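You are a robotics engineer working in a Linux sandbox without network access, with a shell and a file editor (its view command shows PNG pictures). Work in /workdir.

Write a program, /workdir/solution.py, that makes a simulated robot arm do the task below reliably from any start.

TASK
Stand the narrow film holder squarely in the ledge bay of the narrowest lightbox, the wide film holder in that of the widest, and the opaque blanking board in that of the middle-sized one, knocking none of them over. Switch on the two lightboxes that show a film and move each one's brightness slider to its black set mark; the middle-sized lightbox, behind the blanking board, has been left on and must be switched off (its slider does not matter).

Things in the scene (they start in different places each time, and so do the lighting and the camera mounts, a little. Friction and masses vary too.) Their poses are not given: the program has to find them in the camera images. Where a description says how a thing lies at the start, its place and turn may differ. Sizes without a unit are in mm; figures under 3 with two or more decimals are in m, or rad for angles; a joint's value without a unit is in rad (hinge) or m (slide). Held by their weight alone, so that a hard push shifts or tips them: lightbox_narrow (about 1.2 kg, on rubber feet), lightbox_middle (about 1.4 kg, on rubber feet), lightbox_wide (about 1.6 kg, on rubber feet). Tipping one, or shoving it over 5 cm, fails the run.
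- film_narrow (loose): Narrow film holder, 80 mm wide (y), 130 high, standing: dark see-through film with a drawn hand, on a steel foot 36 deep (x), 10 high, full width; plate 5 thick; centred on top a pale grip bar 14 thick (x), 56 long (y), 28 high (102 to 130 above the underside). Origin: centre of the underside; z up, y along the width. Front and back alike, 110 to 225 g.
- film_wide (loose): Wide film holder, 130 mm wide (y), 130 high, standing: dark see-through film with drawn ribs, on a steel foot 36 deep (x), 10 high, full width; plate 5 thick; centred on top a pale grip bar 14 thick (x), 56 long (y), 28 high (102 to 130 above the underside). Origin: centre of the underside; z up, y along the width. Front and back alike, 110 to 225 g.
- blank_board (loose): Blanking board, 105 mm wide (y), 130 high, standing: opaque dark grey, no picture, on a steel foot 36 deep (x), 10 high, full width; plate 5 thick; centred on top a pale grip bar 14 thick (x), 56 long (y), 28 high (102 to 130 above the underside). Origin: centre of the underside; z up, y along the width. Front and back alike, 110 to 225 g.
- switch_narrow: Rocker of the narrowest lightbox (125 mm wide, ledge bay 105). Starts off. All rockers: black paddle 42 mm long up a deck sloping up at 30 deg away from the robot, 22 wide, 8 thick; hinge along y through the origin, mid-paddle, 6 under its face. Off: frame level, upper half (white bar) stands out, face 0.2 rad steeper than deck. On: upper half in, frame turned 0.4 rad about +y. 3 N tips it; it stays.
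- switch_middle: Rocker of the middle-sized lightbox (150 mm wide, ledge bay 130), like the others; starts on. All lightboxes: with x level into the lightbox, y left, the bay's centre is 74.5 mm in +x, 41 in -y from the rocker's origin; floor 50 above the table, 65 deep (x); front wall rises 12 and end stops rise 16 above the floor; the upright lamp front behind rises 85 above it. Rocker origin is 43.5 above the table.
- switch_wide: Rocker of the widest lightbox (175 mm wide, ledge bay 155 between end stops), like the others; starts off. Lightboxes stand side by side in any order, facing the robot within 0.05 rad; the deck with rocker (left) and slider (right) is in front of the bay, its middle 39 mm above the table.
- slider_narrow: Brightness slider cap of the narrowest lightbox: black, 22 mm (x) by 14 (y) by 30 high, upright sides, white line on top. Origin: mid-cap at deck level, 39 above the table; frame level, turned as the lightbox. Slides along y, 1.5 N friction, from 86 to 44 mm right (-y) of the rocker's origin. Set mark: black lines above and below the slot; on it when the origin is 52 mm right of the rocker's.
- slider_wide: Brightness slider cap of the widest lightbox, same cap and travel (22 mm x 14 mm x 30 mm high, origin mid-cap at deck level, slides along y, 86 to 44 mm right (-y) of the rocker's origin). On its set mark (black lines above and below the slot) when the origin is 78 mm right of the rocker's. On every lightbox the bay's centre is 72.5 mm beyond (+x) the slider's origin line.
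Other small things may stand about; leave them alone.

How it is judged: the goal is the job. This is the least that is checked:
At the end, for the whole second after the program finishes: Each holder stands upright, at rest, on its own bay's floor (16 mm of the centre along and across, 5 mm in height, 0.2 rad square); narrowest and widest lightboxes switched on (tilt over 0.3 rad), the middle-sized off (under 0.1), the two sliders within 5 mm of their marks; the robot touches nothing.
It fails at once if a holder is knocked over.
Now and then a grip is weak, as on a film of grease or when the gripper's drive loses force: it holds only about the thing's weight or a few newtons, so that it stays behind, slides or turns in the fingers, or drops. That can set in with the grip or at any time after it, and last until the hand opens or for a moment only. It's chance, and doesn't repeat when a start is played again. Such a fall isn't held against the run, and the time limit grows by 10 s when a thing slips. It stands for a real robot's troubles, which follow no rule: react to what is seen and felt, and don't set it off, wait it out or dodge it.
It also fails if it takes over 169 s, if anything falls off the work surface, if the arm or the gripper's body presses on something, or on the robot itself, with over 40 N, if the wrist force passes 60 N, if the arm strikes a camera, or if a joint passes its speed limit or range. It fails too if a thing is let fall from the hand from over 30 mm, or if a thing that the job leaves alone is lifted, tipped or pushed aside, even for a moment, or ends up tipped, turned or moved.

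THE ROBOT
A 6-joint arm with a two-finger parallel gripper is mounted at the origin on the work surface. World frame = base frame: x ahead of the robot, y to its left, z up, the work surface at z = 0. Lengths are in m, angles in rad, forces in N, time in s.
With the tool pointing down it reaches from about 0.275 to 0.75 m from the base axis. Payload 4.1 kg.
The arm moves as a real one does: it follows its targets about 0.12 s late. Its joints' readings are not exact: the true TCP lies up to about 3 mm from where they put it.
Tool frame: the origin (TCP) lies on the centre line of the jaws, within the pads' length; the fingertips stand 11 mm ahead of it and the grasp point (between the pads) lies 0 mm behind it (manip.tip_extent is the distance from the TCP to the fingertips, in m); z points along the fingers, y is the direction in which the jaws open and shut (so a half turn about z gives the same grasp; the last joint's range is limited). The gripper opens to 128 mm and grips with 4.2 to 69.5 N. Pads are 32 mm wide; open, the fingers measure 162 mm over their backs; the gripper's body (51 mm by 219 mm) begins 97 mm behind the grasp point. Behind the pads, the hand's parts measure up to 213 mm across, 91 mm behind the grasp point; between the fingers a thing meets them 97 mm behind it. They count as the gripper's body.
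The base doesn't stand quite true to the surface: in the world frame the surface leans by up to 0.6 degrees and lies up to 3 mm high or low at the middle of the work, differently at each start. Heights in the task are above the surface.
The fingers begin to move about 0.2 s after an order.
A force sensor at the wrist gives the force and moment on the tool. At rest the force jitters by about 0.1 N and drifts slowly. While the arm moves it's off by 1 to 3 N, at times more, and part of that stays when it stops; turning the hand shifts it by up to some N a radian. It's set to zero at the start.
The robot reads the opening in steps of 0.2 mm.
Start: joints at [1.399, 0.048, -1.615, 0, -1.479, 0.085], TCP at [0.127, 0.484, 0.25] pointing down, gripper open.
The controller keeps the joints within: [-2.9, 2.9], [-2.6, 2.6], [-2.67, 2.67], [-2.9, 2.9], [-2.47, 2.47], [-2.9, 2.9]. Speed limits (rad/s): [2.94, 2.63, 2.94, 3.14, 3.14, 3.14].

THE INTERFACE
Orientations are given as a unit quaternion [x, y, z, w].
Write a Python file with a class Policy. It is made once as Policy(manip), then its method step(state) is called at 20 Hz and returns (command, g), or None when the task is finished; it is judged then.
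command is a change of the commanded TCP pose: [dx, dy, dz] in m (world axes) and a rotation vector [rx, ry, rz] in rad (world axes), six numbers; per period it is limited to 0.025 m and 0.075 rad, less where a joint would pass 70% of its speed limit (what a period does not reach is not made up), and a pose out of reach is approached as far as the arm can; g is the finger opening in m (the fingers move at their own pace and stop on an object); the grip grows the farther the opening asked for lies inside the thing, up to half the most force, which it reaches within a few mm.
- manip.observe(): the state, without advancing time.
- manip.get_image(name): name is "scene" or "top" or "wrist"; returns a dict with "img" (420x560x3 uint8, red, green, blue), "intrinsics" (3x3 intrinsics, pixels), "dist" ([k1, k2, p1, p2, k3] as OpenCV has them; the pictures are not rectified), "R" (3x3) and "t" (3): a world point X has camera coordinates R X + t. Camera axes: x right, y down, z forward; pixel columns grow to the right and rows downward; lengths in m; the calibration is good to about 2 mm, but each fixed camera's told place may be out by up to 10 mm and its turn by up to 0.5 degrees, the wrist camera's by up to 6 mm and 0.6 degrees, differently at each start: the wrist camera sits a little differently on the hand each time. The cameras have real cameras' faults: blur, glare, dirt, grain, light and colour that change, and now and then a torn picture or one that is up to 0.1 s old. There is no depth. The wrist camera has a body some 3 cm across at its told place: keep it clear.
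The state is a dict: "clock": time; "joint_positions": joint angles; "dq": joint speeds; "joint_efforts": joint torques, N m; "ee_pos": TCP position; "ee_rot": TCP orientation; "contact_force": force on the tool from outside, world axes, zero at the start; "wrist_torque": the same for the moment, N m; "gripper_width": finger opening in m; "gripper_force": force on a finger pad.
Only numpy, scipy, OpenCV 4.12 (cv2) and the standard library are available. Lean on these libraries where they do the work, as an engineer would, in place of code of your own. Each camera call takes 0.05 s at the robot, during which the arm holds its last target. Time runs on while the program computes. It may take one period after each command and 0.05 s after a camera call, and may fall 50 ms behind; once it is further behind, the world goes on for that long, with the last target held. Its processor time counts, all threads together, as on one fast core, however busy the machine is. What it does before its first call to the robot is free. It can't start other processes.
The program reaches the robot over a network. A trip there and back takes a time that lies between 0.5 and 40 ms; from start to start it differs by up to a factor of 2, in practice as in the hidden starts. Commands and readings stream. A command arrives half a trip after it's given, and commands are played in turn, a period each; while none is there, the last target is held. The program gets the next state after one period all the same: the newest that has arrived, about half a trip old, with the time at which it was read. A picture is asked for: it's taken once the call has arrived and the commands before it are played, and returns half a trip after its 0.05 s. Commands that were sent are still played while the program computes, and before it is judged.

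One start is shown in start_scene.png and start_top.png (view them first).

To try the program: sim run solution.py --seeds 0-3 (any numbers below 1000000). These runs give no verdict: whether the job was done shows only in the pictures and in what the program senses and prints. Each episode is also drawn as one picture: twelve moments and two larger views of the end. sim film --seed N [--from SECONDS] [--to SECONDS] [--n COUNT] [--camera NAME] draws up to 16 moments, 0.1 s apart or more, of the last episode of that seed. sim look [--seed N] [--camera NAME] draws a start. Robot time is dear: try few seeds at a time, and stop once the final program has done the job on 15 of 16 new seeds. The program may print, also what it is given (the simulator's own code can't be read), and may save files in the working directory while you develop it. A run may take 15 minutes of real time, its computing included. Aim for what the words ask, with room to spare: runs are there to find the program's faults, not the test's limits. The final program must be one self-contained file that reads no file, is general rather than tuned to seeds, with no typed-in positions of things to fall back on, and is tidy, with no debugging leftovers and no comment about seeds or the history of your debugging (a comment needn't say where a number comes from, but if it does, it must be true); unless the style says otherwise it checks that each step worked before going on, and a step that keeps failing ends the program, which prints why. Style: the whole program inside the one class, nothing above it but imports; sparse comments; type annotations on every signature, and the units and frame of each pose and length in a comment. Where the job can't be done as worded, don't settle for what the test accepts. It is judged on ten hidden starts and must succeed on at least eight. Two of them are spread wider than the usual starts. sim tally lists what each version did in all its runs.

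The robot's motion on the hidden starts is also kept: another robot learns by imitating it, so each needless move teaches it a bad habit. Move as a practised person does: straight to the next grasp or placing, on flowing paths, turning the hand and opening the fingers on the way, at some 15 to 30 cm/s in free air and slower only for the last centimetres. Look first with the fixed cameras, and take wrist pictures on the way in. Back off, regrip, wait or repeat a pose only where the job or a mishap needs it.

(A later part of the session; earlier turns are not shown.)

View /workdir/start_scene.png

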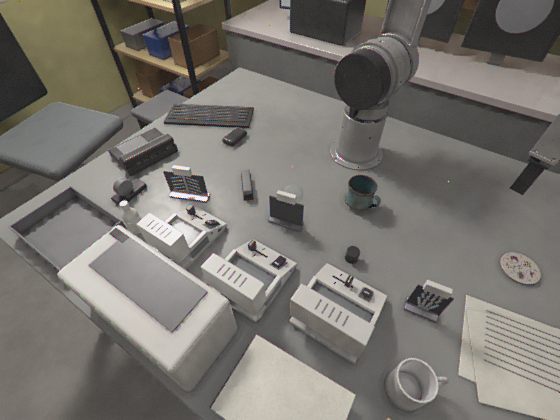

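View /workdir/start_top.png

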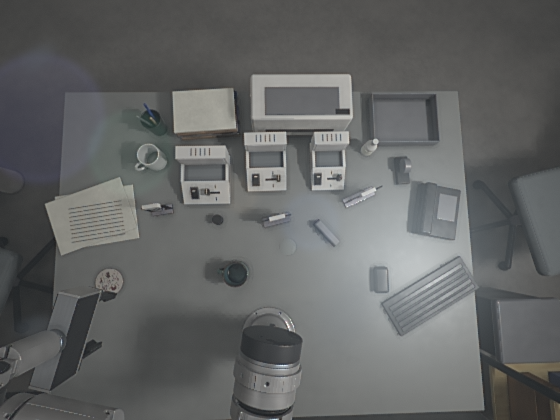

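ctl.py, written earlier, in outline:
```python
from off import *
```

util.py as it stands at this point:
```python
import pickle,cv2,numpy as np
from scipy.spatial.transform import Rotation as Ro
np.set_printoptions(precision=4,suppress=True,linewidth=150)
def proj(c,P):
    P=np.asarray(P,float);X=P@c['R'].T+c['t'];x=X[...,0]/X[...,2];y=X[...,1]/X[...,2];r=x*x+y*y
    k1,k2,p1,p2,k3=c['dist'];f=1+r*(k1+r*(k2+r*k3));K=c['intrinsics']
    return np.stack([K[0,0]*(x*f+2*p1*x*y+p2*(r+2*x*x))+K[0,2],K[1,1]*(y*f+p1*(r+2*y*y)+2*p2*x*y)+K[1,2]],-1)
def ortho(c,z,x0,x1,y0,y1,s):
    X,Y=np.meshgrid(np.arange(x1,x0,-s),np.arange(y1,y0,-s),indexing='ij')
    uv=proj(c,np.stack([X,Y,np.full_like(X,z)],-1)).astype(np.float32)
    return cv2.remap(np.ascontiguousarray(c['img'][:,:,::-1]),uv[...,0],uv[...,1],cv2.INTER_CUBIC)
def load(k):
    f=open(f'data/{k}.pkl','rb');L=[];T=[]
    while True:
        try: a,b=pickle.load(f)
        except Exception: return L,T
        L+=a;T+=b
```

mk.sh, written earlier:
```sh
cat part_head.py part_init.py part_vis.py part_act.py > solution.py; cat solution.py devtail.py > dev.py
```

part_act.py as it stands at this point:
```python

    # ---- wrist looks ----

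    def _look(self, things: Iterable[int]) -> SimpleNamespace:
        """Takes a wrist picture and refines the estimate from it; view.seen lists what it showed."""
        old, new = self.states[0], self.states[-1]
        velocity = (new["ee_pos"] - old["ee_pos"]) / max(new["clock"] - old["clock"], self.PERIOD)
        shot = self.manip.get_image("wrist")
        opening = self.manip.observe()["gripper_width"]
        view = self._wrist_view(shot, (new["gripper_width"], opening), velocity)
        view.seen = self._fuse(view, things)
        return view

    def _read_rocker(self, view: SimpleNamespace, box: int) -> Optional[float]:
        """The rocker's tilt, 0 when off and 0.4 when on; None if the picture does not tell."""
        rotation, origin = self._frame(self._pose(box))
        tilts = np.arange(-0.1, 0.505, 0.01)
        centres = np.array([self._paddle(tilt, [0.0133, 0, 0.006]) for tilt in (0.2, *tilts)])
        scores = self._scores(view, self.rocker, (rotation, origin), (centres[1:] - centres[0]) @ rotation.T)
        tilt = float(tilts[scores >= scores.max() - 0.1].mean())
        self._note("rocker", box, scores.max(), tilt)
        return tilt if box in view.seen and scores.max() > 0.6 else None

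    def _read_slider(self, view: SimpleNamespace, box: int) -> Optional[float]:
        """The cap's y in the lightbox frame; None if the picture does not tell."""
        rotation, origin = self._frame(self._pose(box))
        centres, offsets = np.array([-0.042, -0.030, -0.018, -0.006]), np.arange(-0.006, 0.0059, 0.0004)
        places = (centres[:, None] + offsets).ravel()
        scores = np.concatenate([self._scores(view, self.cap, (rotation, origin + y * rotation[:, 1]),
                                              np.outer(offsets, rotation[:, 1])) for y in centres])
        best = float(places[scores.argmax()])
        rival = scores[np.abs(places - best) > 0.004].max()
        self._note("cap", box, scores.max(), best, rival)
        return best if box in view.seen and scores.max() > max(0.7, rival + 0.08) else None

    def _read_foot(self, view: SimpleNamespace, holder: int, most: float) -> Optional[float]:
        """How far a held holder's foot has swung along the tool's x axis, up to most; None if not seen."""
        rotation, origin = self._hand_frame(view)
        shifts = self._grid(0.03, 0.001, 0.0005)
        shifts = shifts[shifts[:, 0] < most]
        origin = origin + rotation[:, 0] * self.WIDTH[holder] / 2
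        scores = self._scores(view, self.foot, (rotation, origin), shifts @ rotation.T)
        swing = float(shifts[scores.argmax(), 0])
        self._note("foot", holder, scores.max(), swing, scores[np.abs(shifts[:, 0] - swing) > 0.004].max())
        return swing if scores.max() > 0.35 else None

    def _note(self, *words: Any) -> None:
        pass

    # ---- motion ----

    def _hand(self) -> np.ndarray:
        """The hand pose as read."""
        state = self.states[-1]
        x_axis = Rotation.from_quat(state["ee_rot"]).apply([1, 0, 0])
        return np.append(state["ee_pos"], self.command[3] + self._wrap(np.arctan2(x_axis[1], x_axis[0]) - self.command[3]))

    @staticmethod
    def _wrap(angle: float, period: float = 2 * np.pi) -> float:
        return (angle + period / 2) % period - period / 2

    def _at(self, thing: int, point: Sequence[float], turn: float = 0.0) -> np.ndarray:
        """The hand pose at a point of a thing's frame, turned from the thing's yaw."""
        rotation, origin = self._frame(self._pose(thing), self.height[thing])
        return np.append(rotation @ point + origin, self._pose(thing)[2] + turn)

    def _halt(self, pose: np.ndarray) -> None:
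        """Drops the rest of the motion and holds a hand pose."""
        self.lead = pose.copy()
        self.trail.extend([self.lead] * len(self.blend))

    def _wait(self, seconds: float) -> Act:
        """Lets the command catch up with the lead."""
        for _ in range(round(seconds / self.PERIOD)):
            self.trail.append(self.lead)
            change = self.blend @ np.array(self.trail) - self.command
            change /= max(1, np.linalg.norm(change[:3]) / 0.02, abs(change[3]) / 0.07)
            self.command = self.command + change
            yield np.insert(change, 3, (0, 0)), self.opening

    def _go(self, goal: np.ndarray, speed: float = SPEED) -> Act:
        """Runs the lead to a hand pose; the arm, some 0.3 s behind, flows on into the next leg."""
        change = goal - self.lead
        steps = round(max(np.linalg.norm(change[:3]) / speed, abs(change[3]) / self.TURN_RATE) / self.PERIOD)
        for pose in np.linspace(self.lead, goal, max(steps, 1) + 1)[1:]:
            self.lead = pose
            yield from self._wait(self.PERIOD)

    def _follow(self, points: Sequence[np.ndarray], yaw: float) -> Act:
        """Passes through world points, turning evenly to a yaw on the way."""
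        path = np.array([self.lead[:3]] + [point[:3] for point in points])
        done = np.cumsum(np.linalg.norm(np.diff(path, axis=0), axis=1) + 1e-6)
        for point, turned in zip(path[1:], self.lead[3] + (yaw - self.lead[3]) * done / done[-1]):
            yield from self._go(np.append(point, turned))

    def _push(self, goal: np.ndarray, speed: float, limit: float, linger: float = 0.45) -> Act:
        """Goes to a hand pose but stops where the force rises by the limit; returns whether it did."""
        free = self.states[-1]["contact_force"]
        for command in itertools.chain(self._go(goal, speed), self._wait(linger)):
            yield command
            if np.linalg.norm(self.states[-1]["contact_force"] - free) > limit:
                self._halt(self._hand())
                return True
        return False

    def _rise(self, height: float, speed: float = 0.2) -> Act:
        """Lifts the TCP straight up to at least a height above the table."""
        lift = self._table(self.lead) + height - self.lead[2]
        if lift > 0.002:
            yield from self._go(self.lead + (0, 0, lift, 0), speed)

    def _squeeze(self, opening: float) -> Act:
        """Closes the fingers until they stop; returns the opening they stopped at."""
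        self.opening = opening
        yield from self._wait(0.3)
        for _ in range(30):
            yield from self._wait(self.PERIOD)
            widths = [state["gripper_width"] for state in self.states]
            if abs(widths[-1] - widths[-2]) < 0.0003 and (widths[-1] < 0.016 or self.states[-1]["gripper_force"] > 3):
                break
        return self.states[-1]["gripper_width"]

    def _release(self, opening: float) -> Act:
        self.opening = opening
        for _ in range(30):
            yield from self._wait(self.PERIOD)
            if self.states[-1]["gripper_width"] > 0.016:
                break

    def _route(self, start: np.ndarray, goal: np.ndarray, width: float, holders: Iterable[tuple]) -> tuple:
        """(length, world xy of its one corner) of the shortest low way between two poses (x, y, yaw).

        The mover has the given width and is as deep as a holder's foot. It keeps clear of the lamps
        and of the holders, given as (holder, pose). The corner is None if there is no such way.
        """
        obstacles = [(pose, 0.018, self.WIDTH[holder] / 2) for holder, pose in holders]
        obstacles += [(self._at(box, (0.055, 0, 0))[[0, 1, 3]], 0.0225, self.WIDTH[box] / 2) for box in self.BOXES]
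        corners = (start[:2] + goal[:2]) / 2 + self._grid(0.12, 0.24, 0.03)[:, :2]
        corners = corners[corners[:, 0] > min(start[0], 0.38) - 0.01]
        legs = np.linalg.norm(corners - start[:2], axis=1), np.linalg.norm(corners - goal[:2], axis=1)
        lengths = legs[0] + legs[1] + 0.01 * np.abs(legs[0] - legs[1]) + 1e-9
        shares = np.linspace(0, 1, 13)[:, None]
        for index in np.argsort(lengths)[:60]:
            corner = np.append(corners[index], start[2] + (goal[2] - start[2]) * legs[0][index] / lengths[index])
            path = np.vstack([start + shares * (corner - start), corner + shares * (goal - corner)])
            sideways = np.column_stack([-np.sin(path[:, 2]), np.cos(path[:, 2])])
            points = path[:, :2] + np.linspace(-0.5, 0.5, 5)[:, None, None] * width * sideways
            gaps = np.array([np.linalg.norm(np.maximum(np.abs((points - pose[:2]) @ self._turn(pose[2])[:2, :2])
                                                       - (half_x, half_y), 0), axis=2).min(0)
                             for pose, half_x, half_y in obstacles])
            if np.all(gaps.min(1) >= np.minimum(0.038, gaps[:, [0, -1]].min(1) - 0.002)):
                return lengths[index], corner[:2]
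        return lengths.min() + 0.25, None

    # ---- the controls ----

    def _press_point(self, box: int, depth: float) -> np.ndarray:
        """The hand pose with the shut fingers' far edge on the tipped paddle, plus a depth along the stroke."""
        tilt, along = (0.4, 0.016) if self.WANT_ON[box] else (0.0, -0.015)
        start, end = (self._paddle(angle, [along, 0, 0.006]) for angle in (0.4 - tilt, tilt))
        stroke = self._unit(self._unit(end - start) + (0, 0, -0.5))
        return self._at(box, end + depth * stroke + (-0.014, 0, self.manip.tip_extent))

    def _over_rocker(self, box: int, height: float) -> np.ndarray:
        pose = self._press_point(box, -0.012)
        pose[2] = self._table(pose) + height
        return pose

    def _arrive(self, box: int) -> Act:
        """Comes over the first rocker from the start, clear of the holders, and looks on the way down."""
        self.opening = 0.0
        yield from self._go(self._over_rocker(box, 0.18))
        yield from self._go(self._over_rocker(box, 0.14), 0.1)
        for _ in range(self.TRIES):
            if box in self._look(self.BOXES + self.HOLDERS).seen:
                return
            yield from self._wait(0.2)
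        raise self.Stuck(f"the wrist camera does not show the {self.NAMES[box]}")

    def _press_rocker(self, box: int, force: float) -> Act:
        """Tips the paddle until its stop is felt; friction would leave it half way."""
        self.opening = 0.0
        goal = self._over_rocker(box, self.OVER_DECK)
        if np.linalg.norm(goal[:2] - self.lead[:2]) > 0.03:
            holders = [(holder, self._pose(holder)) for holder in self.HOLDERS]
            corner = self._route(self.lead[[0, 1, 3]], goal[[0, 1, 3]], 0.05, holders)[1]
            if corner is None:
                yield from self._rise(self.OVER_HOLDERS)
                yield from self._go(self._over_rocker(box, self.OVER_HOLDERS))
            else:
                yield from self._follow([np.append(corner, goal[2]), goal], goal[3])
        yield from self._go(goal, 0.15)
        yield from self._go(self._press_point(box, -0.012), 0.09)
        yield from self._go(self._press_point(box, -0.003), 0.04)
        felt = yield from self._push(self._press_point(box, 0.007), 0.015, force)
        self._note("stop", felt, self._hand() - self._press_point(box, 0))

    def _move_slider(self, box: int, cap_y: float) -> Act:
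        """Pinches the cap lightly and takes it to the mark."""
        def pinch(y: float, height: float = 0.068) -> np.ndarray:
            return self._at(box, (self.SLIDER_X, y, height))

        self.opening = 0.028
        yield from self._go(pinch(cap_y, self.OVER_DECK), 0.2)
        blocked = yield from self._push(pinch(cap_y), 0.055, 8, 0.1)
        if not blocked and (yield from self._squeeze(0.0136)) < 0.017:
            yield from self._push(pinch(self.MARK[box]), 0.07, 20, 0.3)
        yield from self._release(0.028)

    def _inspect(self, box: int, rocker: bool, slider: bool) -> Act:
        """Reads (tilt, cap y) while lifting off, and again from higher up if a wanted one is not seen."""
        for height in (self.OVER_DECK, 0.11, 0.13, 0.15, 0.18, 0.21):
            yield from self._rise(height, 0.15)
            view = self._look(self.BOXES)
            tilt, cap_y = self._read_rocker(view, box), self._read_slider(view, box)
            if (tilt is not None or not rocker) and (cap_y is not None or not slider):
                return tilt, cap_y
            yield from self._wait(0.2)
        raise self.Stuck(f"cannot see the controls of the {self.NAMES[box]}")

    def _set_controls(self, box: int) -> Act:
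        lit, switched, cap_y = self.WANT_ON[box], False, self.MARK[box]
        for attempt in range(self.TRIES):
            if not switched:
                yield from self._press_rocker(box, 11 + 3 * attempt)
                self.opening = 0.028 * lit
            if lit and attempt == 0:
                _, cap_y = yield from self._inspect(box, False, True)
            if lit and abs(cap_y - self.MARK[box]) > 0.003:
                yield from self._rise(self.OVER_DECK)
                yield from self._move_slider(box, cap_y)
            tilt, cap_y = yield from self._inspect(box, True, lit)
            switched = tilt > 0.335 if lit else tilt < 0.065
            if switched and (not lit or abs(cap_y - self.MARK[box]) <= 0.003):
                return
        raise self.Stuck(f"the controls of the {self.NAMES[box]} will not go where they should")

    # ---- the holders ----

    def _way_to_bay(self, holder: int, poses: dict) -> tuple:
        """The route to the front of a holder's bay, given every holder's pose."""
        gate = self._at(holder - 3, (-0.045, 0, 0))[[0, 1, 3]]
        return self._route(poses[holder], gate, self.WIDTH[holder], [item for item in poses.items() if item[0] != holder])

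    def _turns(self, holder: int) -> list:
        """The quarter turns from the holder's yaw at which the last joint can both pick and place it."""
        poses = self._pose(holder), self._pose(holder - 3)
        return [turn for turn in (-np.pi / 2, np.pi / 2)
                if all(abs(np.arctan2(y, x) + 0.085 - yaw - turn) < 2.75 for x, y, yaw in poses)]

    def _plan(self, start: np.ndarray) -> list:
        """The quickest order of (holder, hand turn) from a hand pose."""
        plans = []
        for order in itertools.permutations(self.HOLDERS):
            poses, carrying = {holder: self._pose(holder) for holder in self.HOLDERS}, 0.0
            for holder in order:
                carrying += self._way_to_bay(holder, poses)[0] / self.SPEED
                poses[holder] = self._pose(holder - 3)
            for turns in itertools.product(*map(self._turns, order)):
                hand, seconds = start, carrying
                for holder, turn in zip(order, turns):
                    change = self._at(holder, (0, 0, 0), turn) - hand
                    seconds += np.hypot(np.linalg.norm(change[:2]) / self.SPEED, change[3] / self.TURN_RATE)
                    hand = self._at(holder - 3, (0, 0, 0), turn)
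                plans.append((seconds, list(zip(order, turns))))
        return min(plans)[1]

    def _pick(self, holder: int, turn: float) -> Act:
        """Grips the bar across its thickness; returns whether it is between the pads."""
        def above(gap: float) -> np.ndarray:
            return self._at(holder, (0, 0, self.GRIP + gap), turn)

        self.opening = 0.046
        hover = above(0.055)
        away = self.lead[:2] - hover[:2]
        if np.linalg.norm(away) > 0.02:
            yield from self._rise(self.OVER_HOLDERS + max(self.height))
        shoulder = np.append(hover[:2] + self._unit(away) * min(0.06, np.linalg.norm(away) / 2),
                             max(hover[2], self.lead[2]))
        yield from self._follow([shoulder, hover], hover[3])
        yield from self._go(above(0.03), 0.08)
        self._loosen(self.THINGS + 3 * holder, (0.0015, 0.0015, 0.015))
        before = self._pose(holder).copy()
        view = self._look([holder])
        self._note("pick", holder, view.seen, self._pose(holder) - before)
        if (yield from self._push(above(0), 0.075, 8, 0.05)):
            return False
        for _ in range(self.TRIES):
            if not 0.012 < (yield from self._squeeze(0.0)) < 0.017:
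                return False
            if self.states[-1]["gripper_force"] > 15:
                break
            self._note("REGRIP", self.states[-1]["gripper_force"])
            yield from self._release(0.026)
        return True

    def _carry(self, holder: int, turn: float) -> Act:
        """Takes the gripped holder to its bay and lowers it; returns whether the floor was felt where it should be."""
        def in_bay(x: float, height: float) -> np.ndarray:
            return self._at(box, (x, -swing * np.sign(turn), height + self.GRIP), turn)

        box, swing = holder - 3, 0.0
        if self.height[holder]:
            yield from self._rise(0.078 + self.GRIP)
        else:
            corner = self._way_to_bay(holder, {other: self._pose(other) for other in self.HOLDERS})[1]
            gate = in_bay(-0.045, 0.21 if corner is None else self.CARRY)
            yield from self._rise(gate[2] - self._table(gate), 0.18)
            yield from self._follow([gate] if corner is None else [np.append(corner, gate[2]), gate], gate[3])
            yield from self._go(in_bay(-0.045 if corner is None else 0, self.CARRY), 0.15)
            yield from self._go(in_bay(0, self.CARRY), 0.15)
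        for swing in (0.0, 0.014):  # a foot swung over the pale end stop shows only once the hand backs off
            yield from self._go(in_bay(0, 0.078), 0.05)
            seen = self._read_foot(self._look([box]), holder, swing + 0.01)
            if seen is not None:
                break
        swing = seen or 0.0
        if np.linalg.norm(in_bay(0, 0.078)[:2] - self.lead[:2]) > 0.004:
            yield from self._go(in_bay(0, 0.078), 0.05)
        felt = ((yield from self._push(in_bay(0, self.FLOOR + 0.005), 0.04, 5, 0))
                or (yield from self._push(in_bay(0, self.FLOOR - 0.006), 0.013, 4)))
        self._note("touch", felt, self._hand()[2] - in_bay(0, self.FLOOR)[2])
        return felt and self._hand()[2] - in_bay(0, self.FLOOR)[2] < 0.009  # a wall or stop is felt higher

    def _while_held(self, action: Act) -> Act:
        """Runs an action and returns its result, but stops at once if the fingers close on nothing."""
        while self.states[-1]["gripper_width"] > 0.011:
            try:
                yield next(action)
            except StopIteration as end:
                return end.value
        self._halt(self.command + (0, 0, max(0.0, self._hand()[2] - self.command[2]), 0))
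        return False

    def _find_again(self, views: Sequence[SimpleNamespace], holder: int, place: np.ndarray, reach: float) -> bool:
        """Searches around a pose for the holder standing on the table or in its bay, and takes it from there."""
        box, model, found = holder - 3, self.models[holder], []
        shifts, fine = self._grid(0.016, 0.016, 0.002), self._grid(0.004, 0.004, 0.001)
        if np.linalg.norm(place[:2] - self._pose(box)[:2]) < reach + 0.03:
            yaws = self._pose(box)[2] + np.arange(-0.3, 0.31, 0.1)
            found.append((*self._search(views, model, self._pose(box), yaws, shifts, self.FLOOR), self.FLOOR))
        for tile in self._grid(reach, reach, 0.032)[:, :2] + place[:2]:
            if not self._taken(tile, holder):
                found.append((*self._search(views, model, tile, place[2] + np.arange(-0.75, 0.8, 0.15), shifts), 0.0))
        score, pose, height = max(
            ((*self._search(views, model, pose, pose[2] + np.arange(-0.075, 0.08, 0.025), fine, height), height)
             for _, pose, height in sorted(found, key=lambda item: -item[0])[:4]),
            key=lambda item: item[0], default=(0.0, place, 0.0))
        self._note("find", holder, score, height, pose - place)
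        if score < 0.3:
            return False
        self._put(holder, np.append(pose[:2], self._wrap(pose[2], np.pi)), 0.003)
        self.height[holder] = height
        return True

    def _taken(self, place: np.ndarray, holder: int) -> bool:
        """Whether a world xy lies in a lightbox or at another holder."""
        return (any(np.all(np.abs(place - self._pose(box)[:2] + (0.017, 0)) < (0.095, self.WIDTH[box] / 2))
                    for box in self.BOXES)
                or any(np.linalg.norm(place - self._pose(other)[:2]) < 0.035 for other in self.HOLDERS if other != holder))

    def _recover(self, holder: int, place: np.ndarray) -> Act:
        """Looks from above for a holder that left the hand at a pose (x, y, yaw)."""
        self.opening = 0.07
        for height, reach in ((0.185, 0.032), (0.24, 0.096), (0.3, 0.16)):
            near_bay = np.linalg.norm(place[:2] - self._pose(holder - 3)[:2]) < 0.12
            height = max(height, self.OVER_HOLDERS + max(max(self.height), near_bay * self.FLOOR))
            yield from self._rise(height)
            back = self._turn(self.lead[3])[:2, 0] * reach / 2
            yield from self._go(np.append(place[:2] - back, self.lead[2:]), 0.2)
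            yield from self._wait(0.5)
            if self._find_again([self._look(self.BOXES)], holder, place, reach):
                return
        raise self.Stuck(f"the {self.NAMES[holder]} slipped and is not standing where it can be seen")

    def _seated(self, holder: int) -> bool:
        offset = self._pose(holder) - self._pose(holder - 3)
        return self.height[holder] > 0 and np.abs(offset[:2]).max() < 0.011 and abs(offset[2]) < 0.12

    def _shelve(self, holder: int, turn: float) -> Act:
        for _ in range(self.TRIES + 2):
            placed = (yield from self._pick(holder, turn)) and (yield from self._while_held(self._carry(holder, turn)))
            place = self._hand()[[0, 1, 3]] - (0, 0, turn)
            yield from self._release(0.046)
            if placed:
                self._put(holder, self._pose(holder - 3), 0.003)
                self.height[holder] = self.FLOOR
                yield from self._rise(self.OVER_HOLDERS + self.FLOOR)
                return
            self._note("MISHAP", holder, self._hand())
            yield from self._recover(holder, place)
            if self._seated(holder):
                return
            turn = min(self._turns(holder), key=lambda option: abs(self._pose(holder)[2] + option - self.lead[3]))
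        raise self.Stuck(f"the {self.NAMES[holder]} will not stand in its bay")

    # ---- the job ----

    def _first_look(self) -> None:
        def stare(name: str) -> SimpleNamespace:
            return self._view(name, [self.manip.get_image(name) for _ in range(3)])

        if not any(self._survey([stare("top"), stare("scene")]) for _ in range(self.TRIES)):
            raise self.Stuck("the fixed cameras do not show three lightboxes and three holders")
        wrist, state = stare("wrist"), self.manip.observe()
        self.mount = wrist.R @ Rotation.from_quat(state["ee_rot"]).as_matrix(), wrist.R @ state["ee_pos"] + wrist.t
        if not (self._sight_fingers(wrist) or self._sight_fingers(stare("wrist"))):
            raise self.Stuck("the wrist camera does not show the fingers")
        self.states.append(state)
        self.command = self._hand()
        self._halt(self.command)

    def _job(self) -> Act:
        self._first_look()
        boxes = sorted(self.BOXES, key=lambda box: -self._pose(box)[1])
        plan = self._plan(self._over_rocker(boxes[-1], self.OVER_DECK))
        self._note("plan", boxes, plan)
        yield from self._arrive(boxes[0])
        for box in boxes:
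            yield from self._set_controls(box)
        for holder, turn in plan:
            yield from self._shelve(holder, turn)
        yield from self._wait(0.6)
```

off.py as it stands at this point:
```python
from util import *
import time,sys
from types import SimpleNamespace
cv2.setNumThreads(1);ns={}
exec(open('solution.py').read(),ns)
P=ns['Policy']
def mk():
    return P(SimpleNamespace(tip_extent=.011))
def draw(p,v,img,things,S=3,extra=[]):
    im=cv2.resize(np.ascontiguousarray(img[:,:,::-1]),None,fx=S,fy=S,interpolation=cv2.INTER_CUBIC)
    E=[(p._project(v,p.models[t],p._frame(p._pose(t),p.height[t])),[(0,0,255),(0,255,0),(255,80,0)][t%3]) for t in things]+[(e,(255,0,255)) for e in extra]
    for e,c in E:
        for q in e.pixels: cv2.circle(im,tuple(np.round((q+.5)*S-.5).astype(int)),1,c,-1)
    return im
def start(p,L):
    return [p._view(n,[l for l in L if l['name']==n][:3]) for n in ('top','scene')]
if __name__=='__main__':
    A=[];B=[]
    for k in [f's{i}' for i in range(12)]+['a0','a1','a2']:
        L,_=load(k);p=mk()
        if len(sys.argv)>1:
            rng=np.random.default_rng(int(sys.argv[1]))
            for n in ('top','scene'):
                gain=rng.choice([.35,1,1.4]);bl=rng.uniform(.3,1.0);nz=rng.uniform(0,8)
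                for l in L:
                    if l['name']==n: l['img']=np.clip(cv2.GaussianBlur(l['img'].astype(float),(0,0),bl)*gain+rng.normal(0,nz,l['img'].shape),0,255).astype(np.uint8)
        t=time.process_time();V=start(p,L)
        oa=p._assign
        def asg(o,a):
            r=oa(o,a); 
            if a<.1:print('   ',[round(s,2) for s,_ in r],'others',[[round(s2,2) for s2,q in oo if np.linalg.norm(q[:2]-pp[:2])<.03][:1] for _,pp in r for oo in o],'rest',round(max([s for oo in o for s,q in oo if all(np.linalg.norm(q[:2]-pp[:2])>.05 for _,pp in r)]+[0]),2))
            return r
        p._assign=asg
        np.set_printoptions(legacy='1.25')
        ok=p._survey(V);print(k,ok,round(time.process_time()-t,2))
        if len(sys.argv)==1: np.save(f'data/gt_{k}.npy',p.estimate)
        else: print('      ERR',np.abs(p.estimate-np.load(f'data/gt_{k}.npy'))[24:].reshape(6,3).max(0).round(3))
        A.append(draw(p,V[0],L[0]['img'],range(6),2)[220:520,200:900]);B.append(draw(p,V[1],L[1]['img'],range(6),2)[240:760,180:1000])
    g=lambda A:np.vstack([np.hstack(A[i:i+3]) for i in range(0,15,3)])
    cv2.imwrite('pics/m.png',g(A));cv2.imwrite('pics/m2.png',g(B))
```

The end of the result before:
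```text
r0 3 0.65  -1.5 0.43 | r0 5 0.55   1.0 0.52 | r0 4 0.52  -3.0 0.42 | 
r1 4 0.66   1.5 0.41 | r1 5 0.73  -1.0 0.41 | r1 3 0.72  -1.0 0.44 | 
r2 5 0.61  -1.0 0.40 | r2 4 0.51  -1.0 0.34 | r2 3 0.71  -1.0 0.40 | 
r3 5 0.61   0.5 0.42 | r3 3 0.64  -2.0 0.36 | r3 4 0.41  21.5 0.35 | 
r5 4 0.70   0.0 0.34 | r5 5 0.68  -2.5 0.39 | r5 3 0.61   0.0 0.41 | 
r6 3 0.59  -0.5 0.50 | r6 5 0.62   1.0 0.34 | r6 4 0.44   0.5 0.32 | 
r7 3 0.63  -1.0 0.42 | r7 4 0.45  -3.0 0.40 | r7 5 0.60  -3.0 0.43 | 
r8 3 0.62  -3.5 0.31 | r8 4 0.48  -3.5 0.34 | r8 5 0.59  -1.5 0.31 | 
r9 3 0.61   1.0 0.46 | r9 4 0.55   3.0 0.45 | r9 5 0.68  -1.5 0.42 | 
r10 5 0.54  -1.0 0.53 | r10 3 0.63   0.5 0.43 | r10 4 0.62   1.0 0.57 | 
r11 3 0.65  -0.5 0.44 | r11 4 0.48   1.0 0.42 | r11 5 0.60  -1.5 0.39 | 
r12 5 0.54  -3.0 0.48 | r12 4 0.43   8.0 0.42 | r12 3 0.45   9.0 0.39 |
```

```bash
cd /workdir; python3 - <<'E'
s=open('part_act.py').read()
s=s.replace('''        swing = float(shifts[scores.argmax(), 0])
''','''        straight = np.abs(shifts[:, 0]) < 0.0045
        best = np.argmax(scores + 0.1 * straight)
        swing = 0.0 if straight[best] else float(shifts[best, 0])
''').replace("return swing if scores.max() > 0.35 else None","return swing if scores[best] > 0.3 else None").replace('"foot", holder, scores.max(),','"foot", holder, scores[best],')
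s=s.replace('["gripper_force"] > 15','["gripper_force"] > 26')
s=s.replace("< 0.009  # a wall or stop is felt higher","< 0.0055")
s=s.replace("            yield from self._push(pinch(self.MARK[box]), 0.07, 20, 0.3)","            play = 0.0008 * np.sign(self.MARK[box] - cap_y)  # the cap trails the hand a little\n            yield from self._push(pinch(self.MARK[box] + play), 0.07, 20, 0.3)")
open('part_act.py','w').write(s)
E
sh mk.sh; cat > c7.py <<'E'
from ctl import *
Q=[];P=[]
for r in range(7,13):
    L,T=load(f'r{r}');Q+=[t['joint_positions'] for t in T];P+=[t['ee_pos'] for t in T]
    W=[l for l in L if 'est' in l];e=W[0]['est'][24:].reshape(6,3);print(np.hypot(e[:,0],e[:,1]))
Q=np.array(Q);P=np.array(P);r=np.sqrt(P[:,0]**2+P[:,1]**2-.043**2);a=Q[:,1];b=Q[:,1]-Q[:,2]
A=np.vstack([np.c_[np.sin(a),np.cos(a),np.sin(b),np.cos(b),a*0+1,a*0],np.c_[np.cos(a),-np.sin(a),np.cos(b),-np.sin(b),a*0,a*0+1]])
x=np.linalg.lstsq(A,np.r_[r,P[:,2]],rcond=None)[0];print(x,np.abs(A@x-np.r_[r,P[:,2]]).max())
Lm=np.hypot(*x[:2])+np.hypot(*x[2:4])
for z in (.12,.17,.21,.25,.3,.33):print(z,np.hypot(x[4]+np.sqrt(Lm**2-(z-x[5])**2),.043))
# false finds
rng=np.random.default_rng(0);S=[]
for r in ['a0','a1','a2']:
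    for p,v,l in views(r):
        for i in range(4):
            pl=np.r_[l['st']['ee_pos'][:2]+rng.uniform(-.08,.08,2),rng.uniform(-.4,.4)];h=3+i%3
            if np.linalg.norm(pl[:2]-p._pose(h)[:2])<.16: continue
            e=p.estimate.copy();c=p.covariance.copy();p._note=lambda *a:S.append((round(float(a[2]),2),a[3]));p._find_again([v],h,pl,.064);p.estimate=e;p.covariance=c;p.height=[0]*6
print(sorted(S)[::-1])
E
python3 c7.py
```

```text
[0.6776 0.6502 0.6515 0.7079 0.5316 0.4191]
[0.6845 0.6627 0.6238 0.4345 0.6633 0.5788]
[0.6512 0.6487 0.6474 0.4526 0.6261 0.6787]
[0.6544 0.6195 0.614  0.6032 0.4257 0.6689]
[0.6161 0.645  0.7016 0.433  0.6566 0.554 ]
[0.6508 0.6419 0.6918 0.4805 0.6657 0.6857]
[ 0.3631  0.0004  0.4832  0.0023  0.0003 -0.0665] 0.0047187811112581746
0.12 0.8269827756709315
0.17 0.8140891508537628
0.21 0.8013813110873835
0.25 0.7864358368383495
0.3 0.764405435173993
0.33 0.7492762905258612
[(0.39, 0.0), (0.38, 0.0), (0.38, 0.0), (0.38, 0.0), (0.37, 0.0), (0.36, 0.0), (0.36, 0.0), (0.35, 0.0), (0.35, 0.0), (0.35, 0.0), (0.33, 0.0), (0.33, 0.0), (0.32, 0.0), (0.31, 0.0), (0.31, 0.0), (0.31, 0.0), (0.31, 0.0), (0.3, 0.0), (0.3, 0.0), (0.29, 0.0), (0.29, 0.0), (0.29, 0.0), (0.29, 0.0), (0.29, 0.0), (0.29, 0.0), (0.29, 0.0), (0.28, 0.0), (0.28, 0.0), (0.28, 0.0), (0.27, 0.0), (0.27, 0.0), (0.27, 0.0), (0.26, 0.0), (0.26, 0.0), (0.25, 0.0), (0.25, 0.0), (0.25, 0.0), (0.25, 0.0), (0.25, 0.0), (0.25, 0.0), (0.24, 0.0), (0.24, 0.0), (0.24, 0.0), (0.23, 0.0), (0.23, 0.0), (0.22, 0.0), (0.22, 0.0), (0.21, 0.0), (0.21, 0.0), (0.2, 0.0), (0.19, 0.0), (0.19, 0.0), (0.18, 0.0), (0.18, 0.0), (0.17, 0.0), (0.16, 0.0), (0.13, 0.0), (0.12, 0.0), (0.1, 0.0), (0.08, 0.0)]
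```

```bash
cd /workdir; python3 - <<'E'
s=open('part_act.py').read()
a=s.index('    def _find_again');b=s.index('    def _taken')
s=s[:a]+'''    def _find_again(self, wrist: SimpleNamespace, scene: SimpleNamespace, holder: int, place: np.ndarray,
                    reach: float) -> bool:
        """Searches around a pose for the holder standing on the table or in its bay, and notes where it is."""
        def search(centre: np.ndarray, turns: np.ndarray, shifts: np.ndarray, height: float) -> tuple:
            views = [wrist] if height else [wrist, scene]  # the lamp hides the bay from the scene camera
            score, pose = self._search(views, self.models[holder], centre, centre[2] + turns, shifts, height)
            return score + 0.1 * np.exp(-np.sum(np.square((pose - place)[:2] / 0.02))), pose, height

        wide, fine, bay = self._grid(0.016, 0.016, 0.002), self._grid(0.004, 0.004, 0.001), self._pose(holder - 3)
        found = [search(np.append(tile[:2], place[2]), np.arange(-0.75, 0.8, 0.15), wide, 0.0)
                 for tile in place + self._grid(reach, reach, 0.032) if not self._taken(tile[:2], holder)]
        if np.linalg.norm(place[:2] - bay[:2]) < reach + 0.03:
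            found.append(search(bay, np.arange(-0.3, 0.31, 0.1), wide, self.FLOOR))
        found = [search(pose, np.arange(-0.075, 0.08, 0.025), fine, height)
                 for _, pose, height in sorted(found, key=lambda item: -item[0])[:4]]
        score, pose, height = max(found, key=lambda item: item[0], default=(0.0, place, 0.0))
        self._note("find", holder, score, height, pose - place)
        if score < 0.39:
            return False
        self._put(holder, np.append(pose[:2], self._wrap(pose[2], np.pi)), 0.003)
        self.height[holder] = height
        return True

'''+s[b:]
s=s.replace('''            if self._find_again([self._look(self.BOXES)], holder, place, reach):''','''            if self._find_again(self._look(self.BOXES), self._stare("scene"), holder, place, reach):''')
s=s.replace('''        def stare(name: str) -> SimpleNamespace:
            return self._view(name, [self.manip.get_image(name) for _ in range(3)])

''','').replace('[stare("top"), stare("scene")]','[self._stare("top"), self._stare("scene")]').replace('= stare("wrist")','= self._stare("wrist")').replace('(stare("wrist"))','(self._stare("wrist"))')
s=s.replace('''    # ---- wrist looks ----
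''','''    # ---- looking ----

    def _stare(self, name: str) -> SimpleNamespace:
        """A view made of three pictures, which outvotes a torn one; the arm must be still."""
        return self._view(name, [self.manip.get_image(name) for _ in range(3)])
''')
open('part_act.py','w').write(s)
E
sh mk.sh; cat > c7.py <<'E'
from ctl import *
rng=np.random.default_rng(0);S=[];G=[]
for r in ['a0','a1','a2']:
    sc=start(mk(),load(r)[0])[1]
    for p,v,l in views(r):
        for i in range(3):
            pl=np.r_[l['st']['ee_pos'][:2]+rng.uniform(-.08,.08,2),rng.uniform(-.4,.4)];h=3+i%3
            if np.linalg.norm(pl[:2]-p._pose(h)[:2])<.16: continue
            e=p.estimate.copy();c=p.covariance.copy();p._note=lambda *a:S.append(round(float(a[2]),2));p._find_again(v,sc,h,pl,.064);p.estimate=e;p.covariance=c;p.height=[0]*6
for r in ['r3','r5','r6','r7','r8','r9','r10','r11','r12']:
    sc=start(mk(),load(r)[0])[1]
    for p,v,l in views(r):
        if l['where'][2]=='_pick':
            h=v.seen[0];q=p._pose(h).copy();p._note=lambda *a:G.append(round(float(a[2]),2));p._find_again(v,sc,h,q+(.03,.035,.3),.064);print((p._pose(h)-q).round(3),end='')
print(sorted(S)[::-1]);print(sorted(G))
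E
python3 c7.py
```

```text
[0.001 0.    0.   ][-0.  0.  0.][ 0.001 -0.    -0.025][0.    0.001 0.025][0.    0.001 0.025][0.001 0.    0.   ][0.001 0.001 0.025][0.001 0.    0.   ][ 0.     0.001 -0.025][ 0. -0. -0.][-0.001  0.001  0.   ][-0.001  0.001  0.   ][-0.001  0.     0.   ][-0.    -0.    -0.025][-0.    -0.001  0.   ][0.    0.001 0.   ][ 0.     0.    -0.025][ 0.    -0.001  0.   ][-0.001  0.001  0.   ][-0.     0.001  0.   ][ 0.     0.    -0.025][-0.001  0.    -0.025][-0.001  0.001 -0.025][-0.002  0.001  0.   ][0. 0. 0.][ 0.001  0.001 -0.025][-0.     0.    -0.025][0.41, 0.4, 0.37, 0.34, 0.34, 0.34, 0.29, 0.28, 0.27, 0.27, 0.27, 0.26, 0.26, 0.26, 0.25, 0.25, 0.25, 0.24, 0.24, 0.23, 0.23, 0.23, 0.23, 0.23, 0.22, 0.22, 0.22, 0.22, 0.22, 0.21, 0.21, 0.21, 0.2, 0.2, 0.2, 0.19, 0.19, 0.19, 0.18, 0.16, 0.16, 0.16, 0.14, 0.13]
[0.47, 0.49, 0.53, 0.55, 0.55, 0.56, 0.57, 0.57, 0.58, 0.61, 0.61, 0.61, 0.62, 0.63, 0.63, 0.63, 0.64, 0.64, 0.64, 0.64, 0.64, 0.65, 0.67, 0.68, 0.69, 0.69, 0.72]
```

```bash
cd /workdir; sed -i 's/if score < 0.39:/if score < 0.43:/' part_act.py; sh mk.sh; cat > devtest.py <<'E'

_Dev=Policy
class Policy(_Dev):
    """Exercises the recovery: lets go from a few mm and reports the fingers as shut on nothing."""
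    def step(s,st):
        if not hasattr(s,'n'): s.n=0;s.t0=None;s.done=set();s.was=False
        g=s.job.gi_yieldfrom; h=g.gi_frame.f_locals.get('holder') if g is not None and g.gi_code.co_name=='_shelve' else None
        car=bool(s.T) and '_while_held' in s.T[-1]['where'];z=st['ee_pos'][2]
        if car and s.t0 is None and h not in s.done:
            k=len(s.done);nearbay=np.linalg.norm(st['ee_pos'][:2]-s._pose(h-3)[:2])<.01
            if k==0 or (k==1 and nearbay and z<.197) or (k==2 and s.lead[2]>.13): s.t0=st['clock'];s.done.add(h)
        if s.t0 is not None and st['clock']>s.t0+(.45 if len(s.done)!=2 else .25): st=dict(st,gripper_width=min(st['gripper_width'],0.0) if car else st['gripper_width'])
        r=super().step(st)
        if s.t0 is not None and r is not None:
            if r[1]>0: s.t0=None
            else: r=(r[0],0.02)
        return r
E
cat dev.py devtest.py > dev2.py; sim run dev2.py --seeds 11 | grep -v 'cap\|rocker\|stop'
```

```text
seed 11: ran (42.89 s, 0.95 s of it while the program computed)
  peaks (forces smoothed over 0.04 s; joint_speed as a share of its limit): {'wrist_N': 25.88, 'joint_speed': 0.29}
  printed:
    log r13
    1.04 plan [0, 2, 1] [(3, -1.5707963267948966), (5, -1.5707963267948966), (4, -1.5707963267948966)]
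    16.27 pick 3 [3] [ 0.001  -0.0003  0.0285]
    17.52 WEAK 0.0000 0.0173
    17.82 MISHAP 3 [ 0.4868 -0.3499  0.1726 -1.1994]
    18.47 find 3 0.5781 0.0000 [-0.003 -0.002  0.05 ]
    19.19 pick 3 [3] [ 0.0004  0.0005 -0.0171]
    23.39 foot 3 0.5961 0.0000 0.2937
    24.65 touch True 0.0020
    26.45 pick 5 [5] [ 0.0018 -0.001  -0.0068]
    30.05 foot 5 0.6867 0.0000 0.3503
    30.60 WEAK 0.0000 0.0173
    30.70 MISHAP 5 [ 0.6303  0.0038  0.1806 -1.5698]
    31.45 find 5 0.6935 0.0500 [-0.0029  0.0007  0.0007]
    32.71 pick 4 [4] [ 0.0005 -0.0013 -0.0162]
    34.02 WEAK 0.0775 0.0173
    34.32 MISHAP 4 [ 0.454   0.0828  0.1807 -1.4119]
    35.07 find 4 0.7123 0.0000 [-0.006 -0.002 -0.05 ]
    35.98 pick 4 [4] [0.0009 0.0022 0.0274]
    39.28 foot 4 0.4232 0.0000 0.4396
    40.49 touch True 0.0025
seed 11 drawn, picture: /workdir/pics/film_32_11.png
1 run
```

```bash
cd /workdir; cat > pl.py <<'E'
from util import *
import sys
L,T=load(sys.argv[1]);t=np.array([s['clock'] for s in T]);P=np.array([s['ee_pos'] for s in T]);v=np.linalg.norm(np.diff(P,axis=0),axis=1)/np.maximum(np.diff(t),.01)
im=np.full((1100,1900,3),255,np.uint8);X=lambda t:t*48+20
def pl(x,y,c):cv2.polylines(im,[np.int32(np.c_[x,y])],False,c,1,cv2.LINE_AA)
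for k in range(0,40,2):cv2.putText(im,str(k),(int(X(k)),620),0,.4,(0,0,0))
for k in (0,.1,.2,.3):pl([0,1900],[300-k*900]*2,(210,210,210));pl([0,1900],[600-k*1000]*2,(210,210,210))
pl(X(t[1:]),300-v*900,(255,0,0));pl(X(t),600-P[:,2]*1000,(0,0,255));pl(X(t),600-np.array([s['gripper_width'] for s in T])*1000,(0,150,0))
pl(X(t),300-np.array([np.linalg.norm(s['contact_force']) for s in T])*4,(0,140,255))
for l in L:
    if 'est' in l: cv2.circle(im,(int(X(l['st']['clock'])),310),3,(0,0,0),-1)
pl(950-P[:,1]*1300,1100-(P[:,0]-.33)*1300,(0,0,0))
cv2.imwrite('pics/m.png',im)
M=[]
for r in range(7,13):
    L,T=load(f'r{r}')
    for i in range(4,len(T)):
        if T[i]['where'][-1]=='_while_held' and T[i]['gripper_force']>10 and .174<T[i]['ee_pos'][2]<.2 and T[i]['cmd'][2]<T[i]['ee_pos'][2]-.002 and T[i]['ee_pos'][0]>.59:
            M.append(np.linalg.norm(T[i]['contact_force']-np.mean([s['contact_force'] for s in T[i-12:i-8]],0)))
print(len(M),np.percentile(M,[50,90,99,100]))
E
python3 pl.py r12; OMP_NUM_THREADS=1 python3 off.py 3 | grep others | cut -d']' -f1 | tr '\n' ' '
```

View /workdir/pics/m.png

```text
214 [0.9369 1.7604 2.3805 2.9213]
    [0.59, 0.53, 0.59     [0.6, 0.53, 0.59     [0.63, 0.63, 0.54     [0.48, 0.46, 0.54     [0.6, 0.57, 0.73     [0.56, 0.57, 0.55     [0.6, 0.58, 0.54     [0.54, 0.5, 0.62     [0.48, 0.54, 0.67     [0.56, 0.49, 0.47     [0.56, 0.64, 0.68     [0.62, 0.46, 0.56     [0.62, 0.63, 0.56     [0.62, 0.52, 0.68     [0.62, 0.62, 0.6
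```

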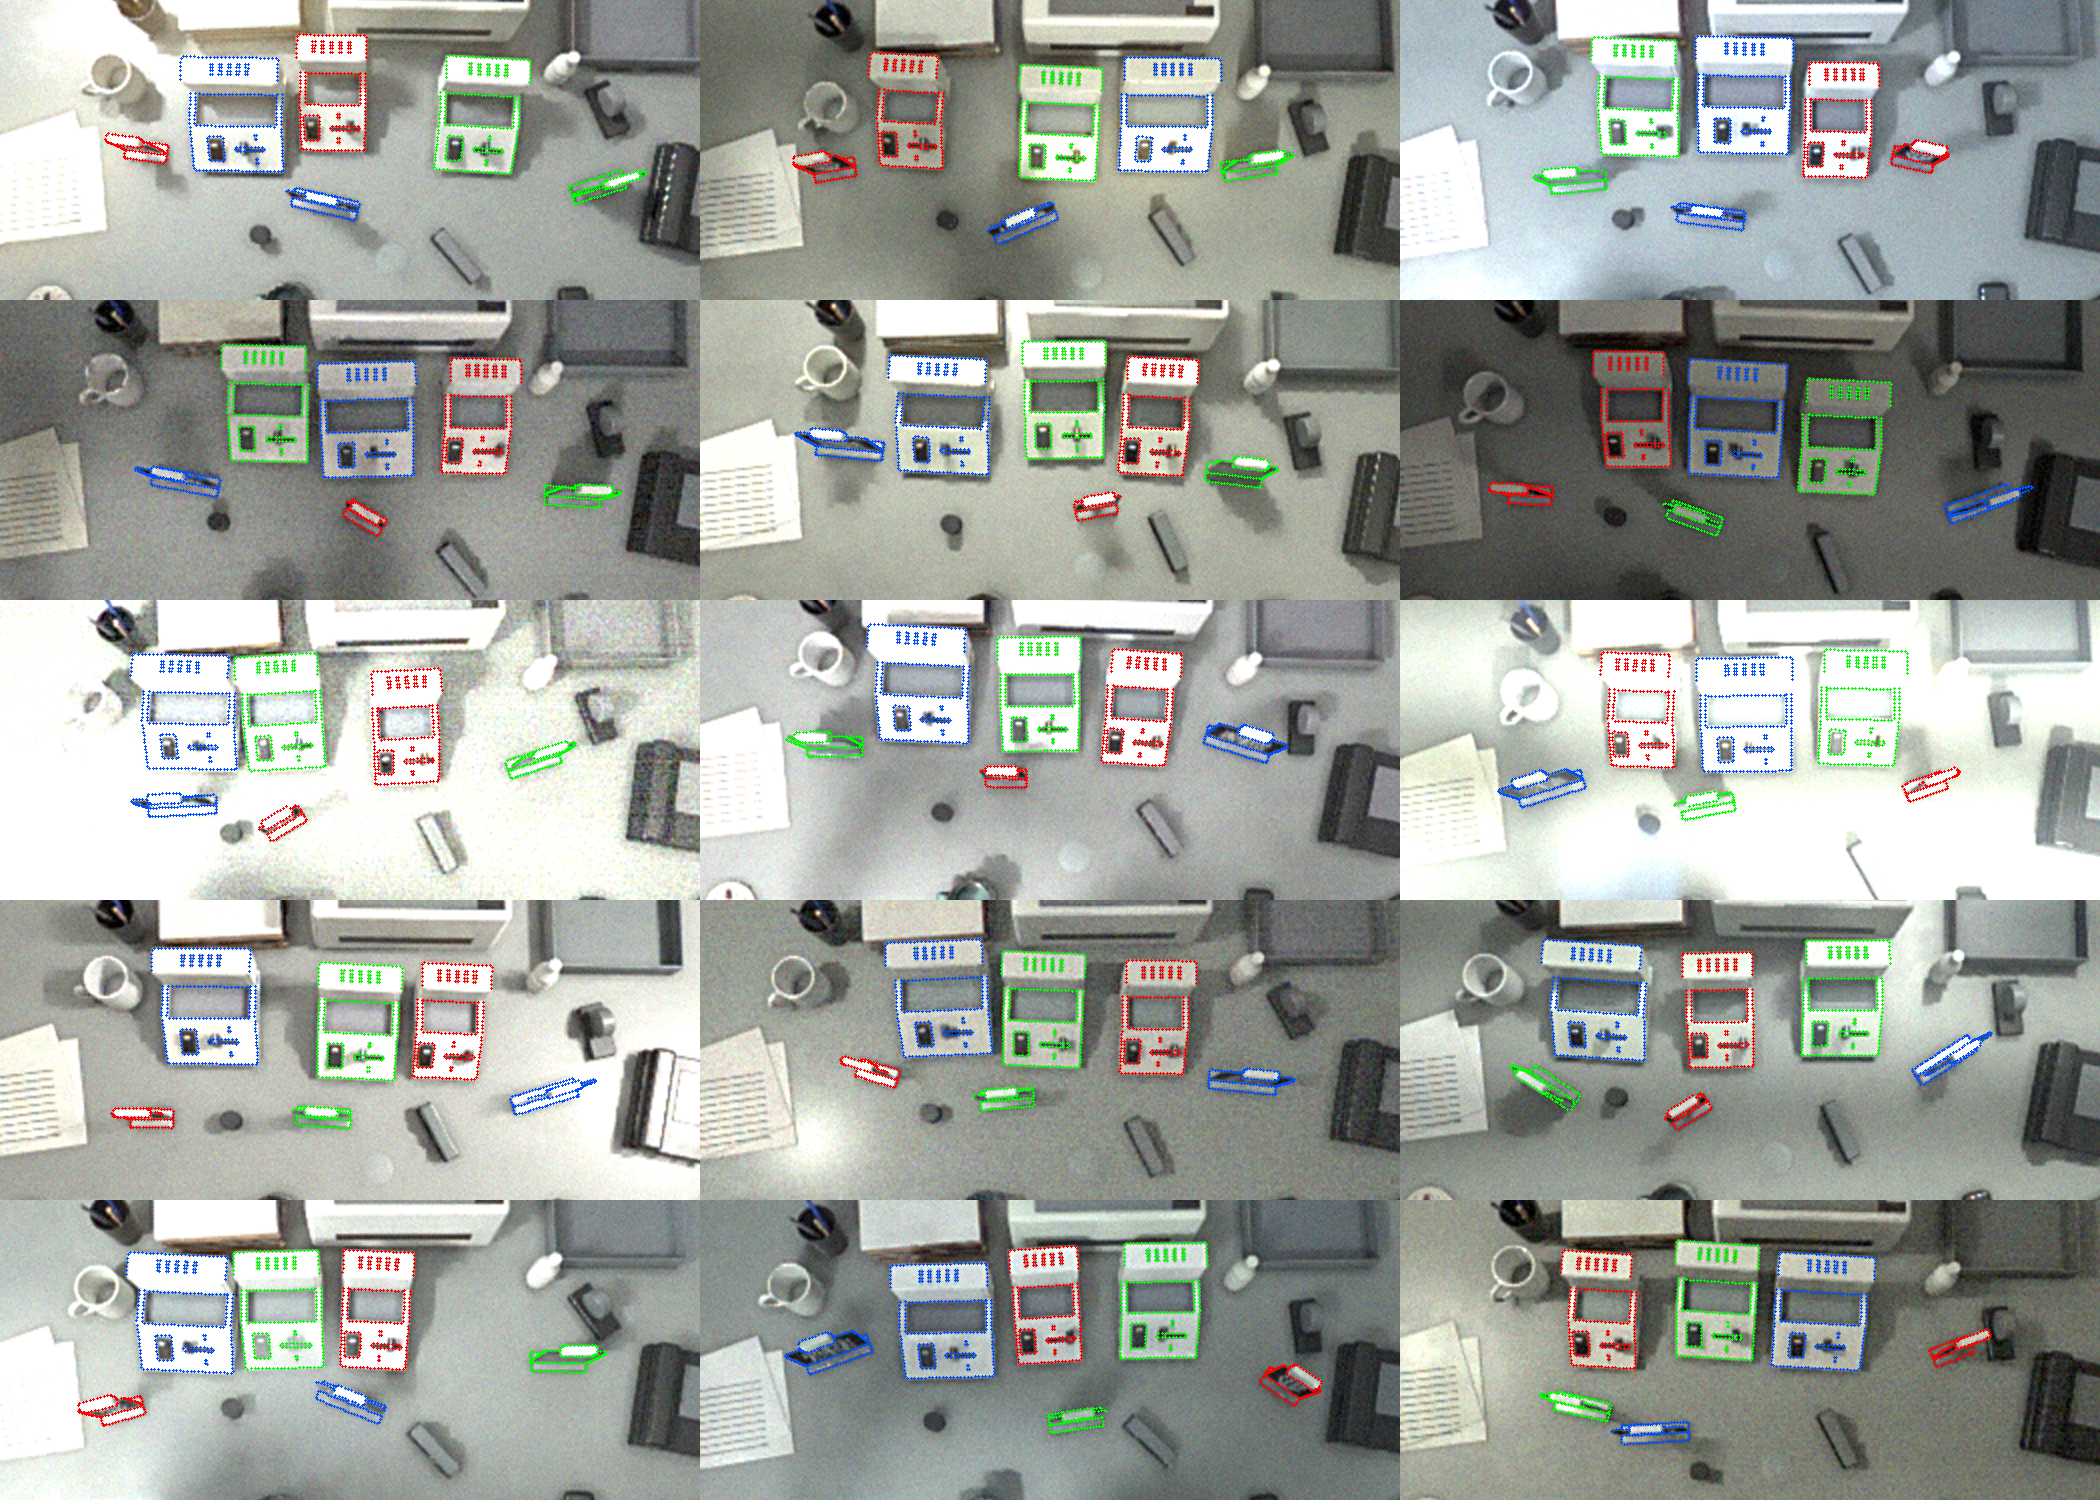

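```bash
cd /workdir; python3 pl.py r12
```

View /workdir/pics/m.png

```text
214 [0.9369 1.7604 2.3805 2.9213]
```

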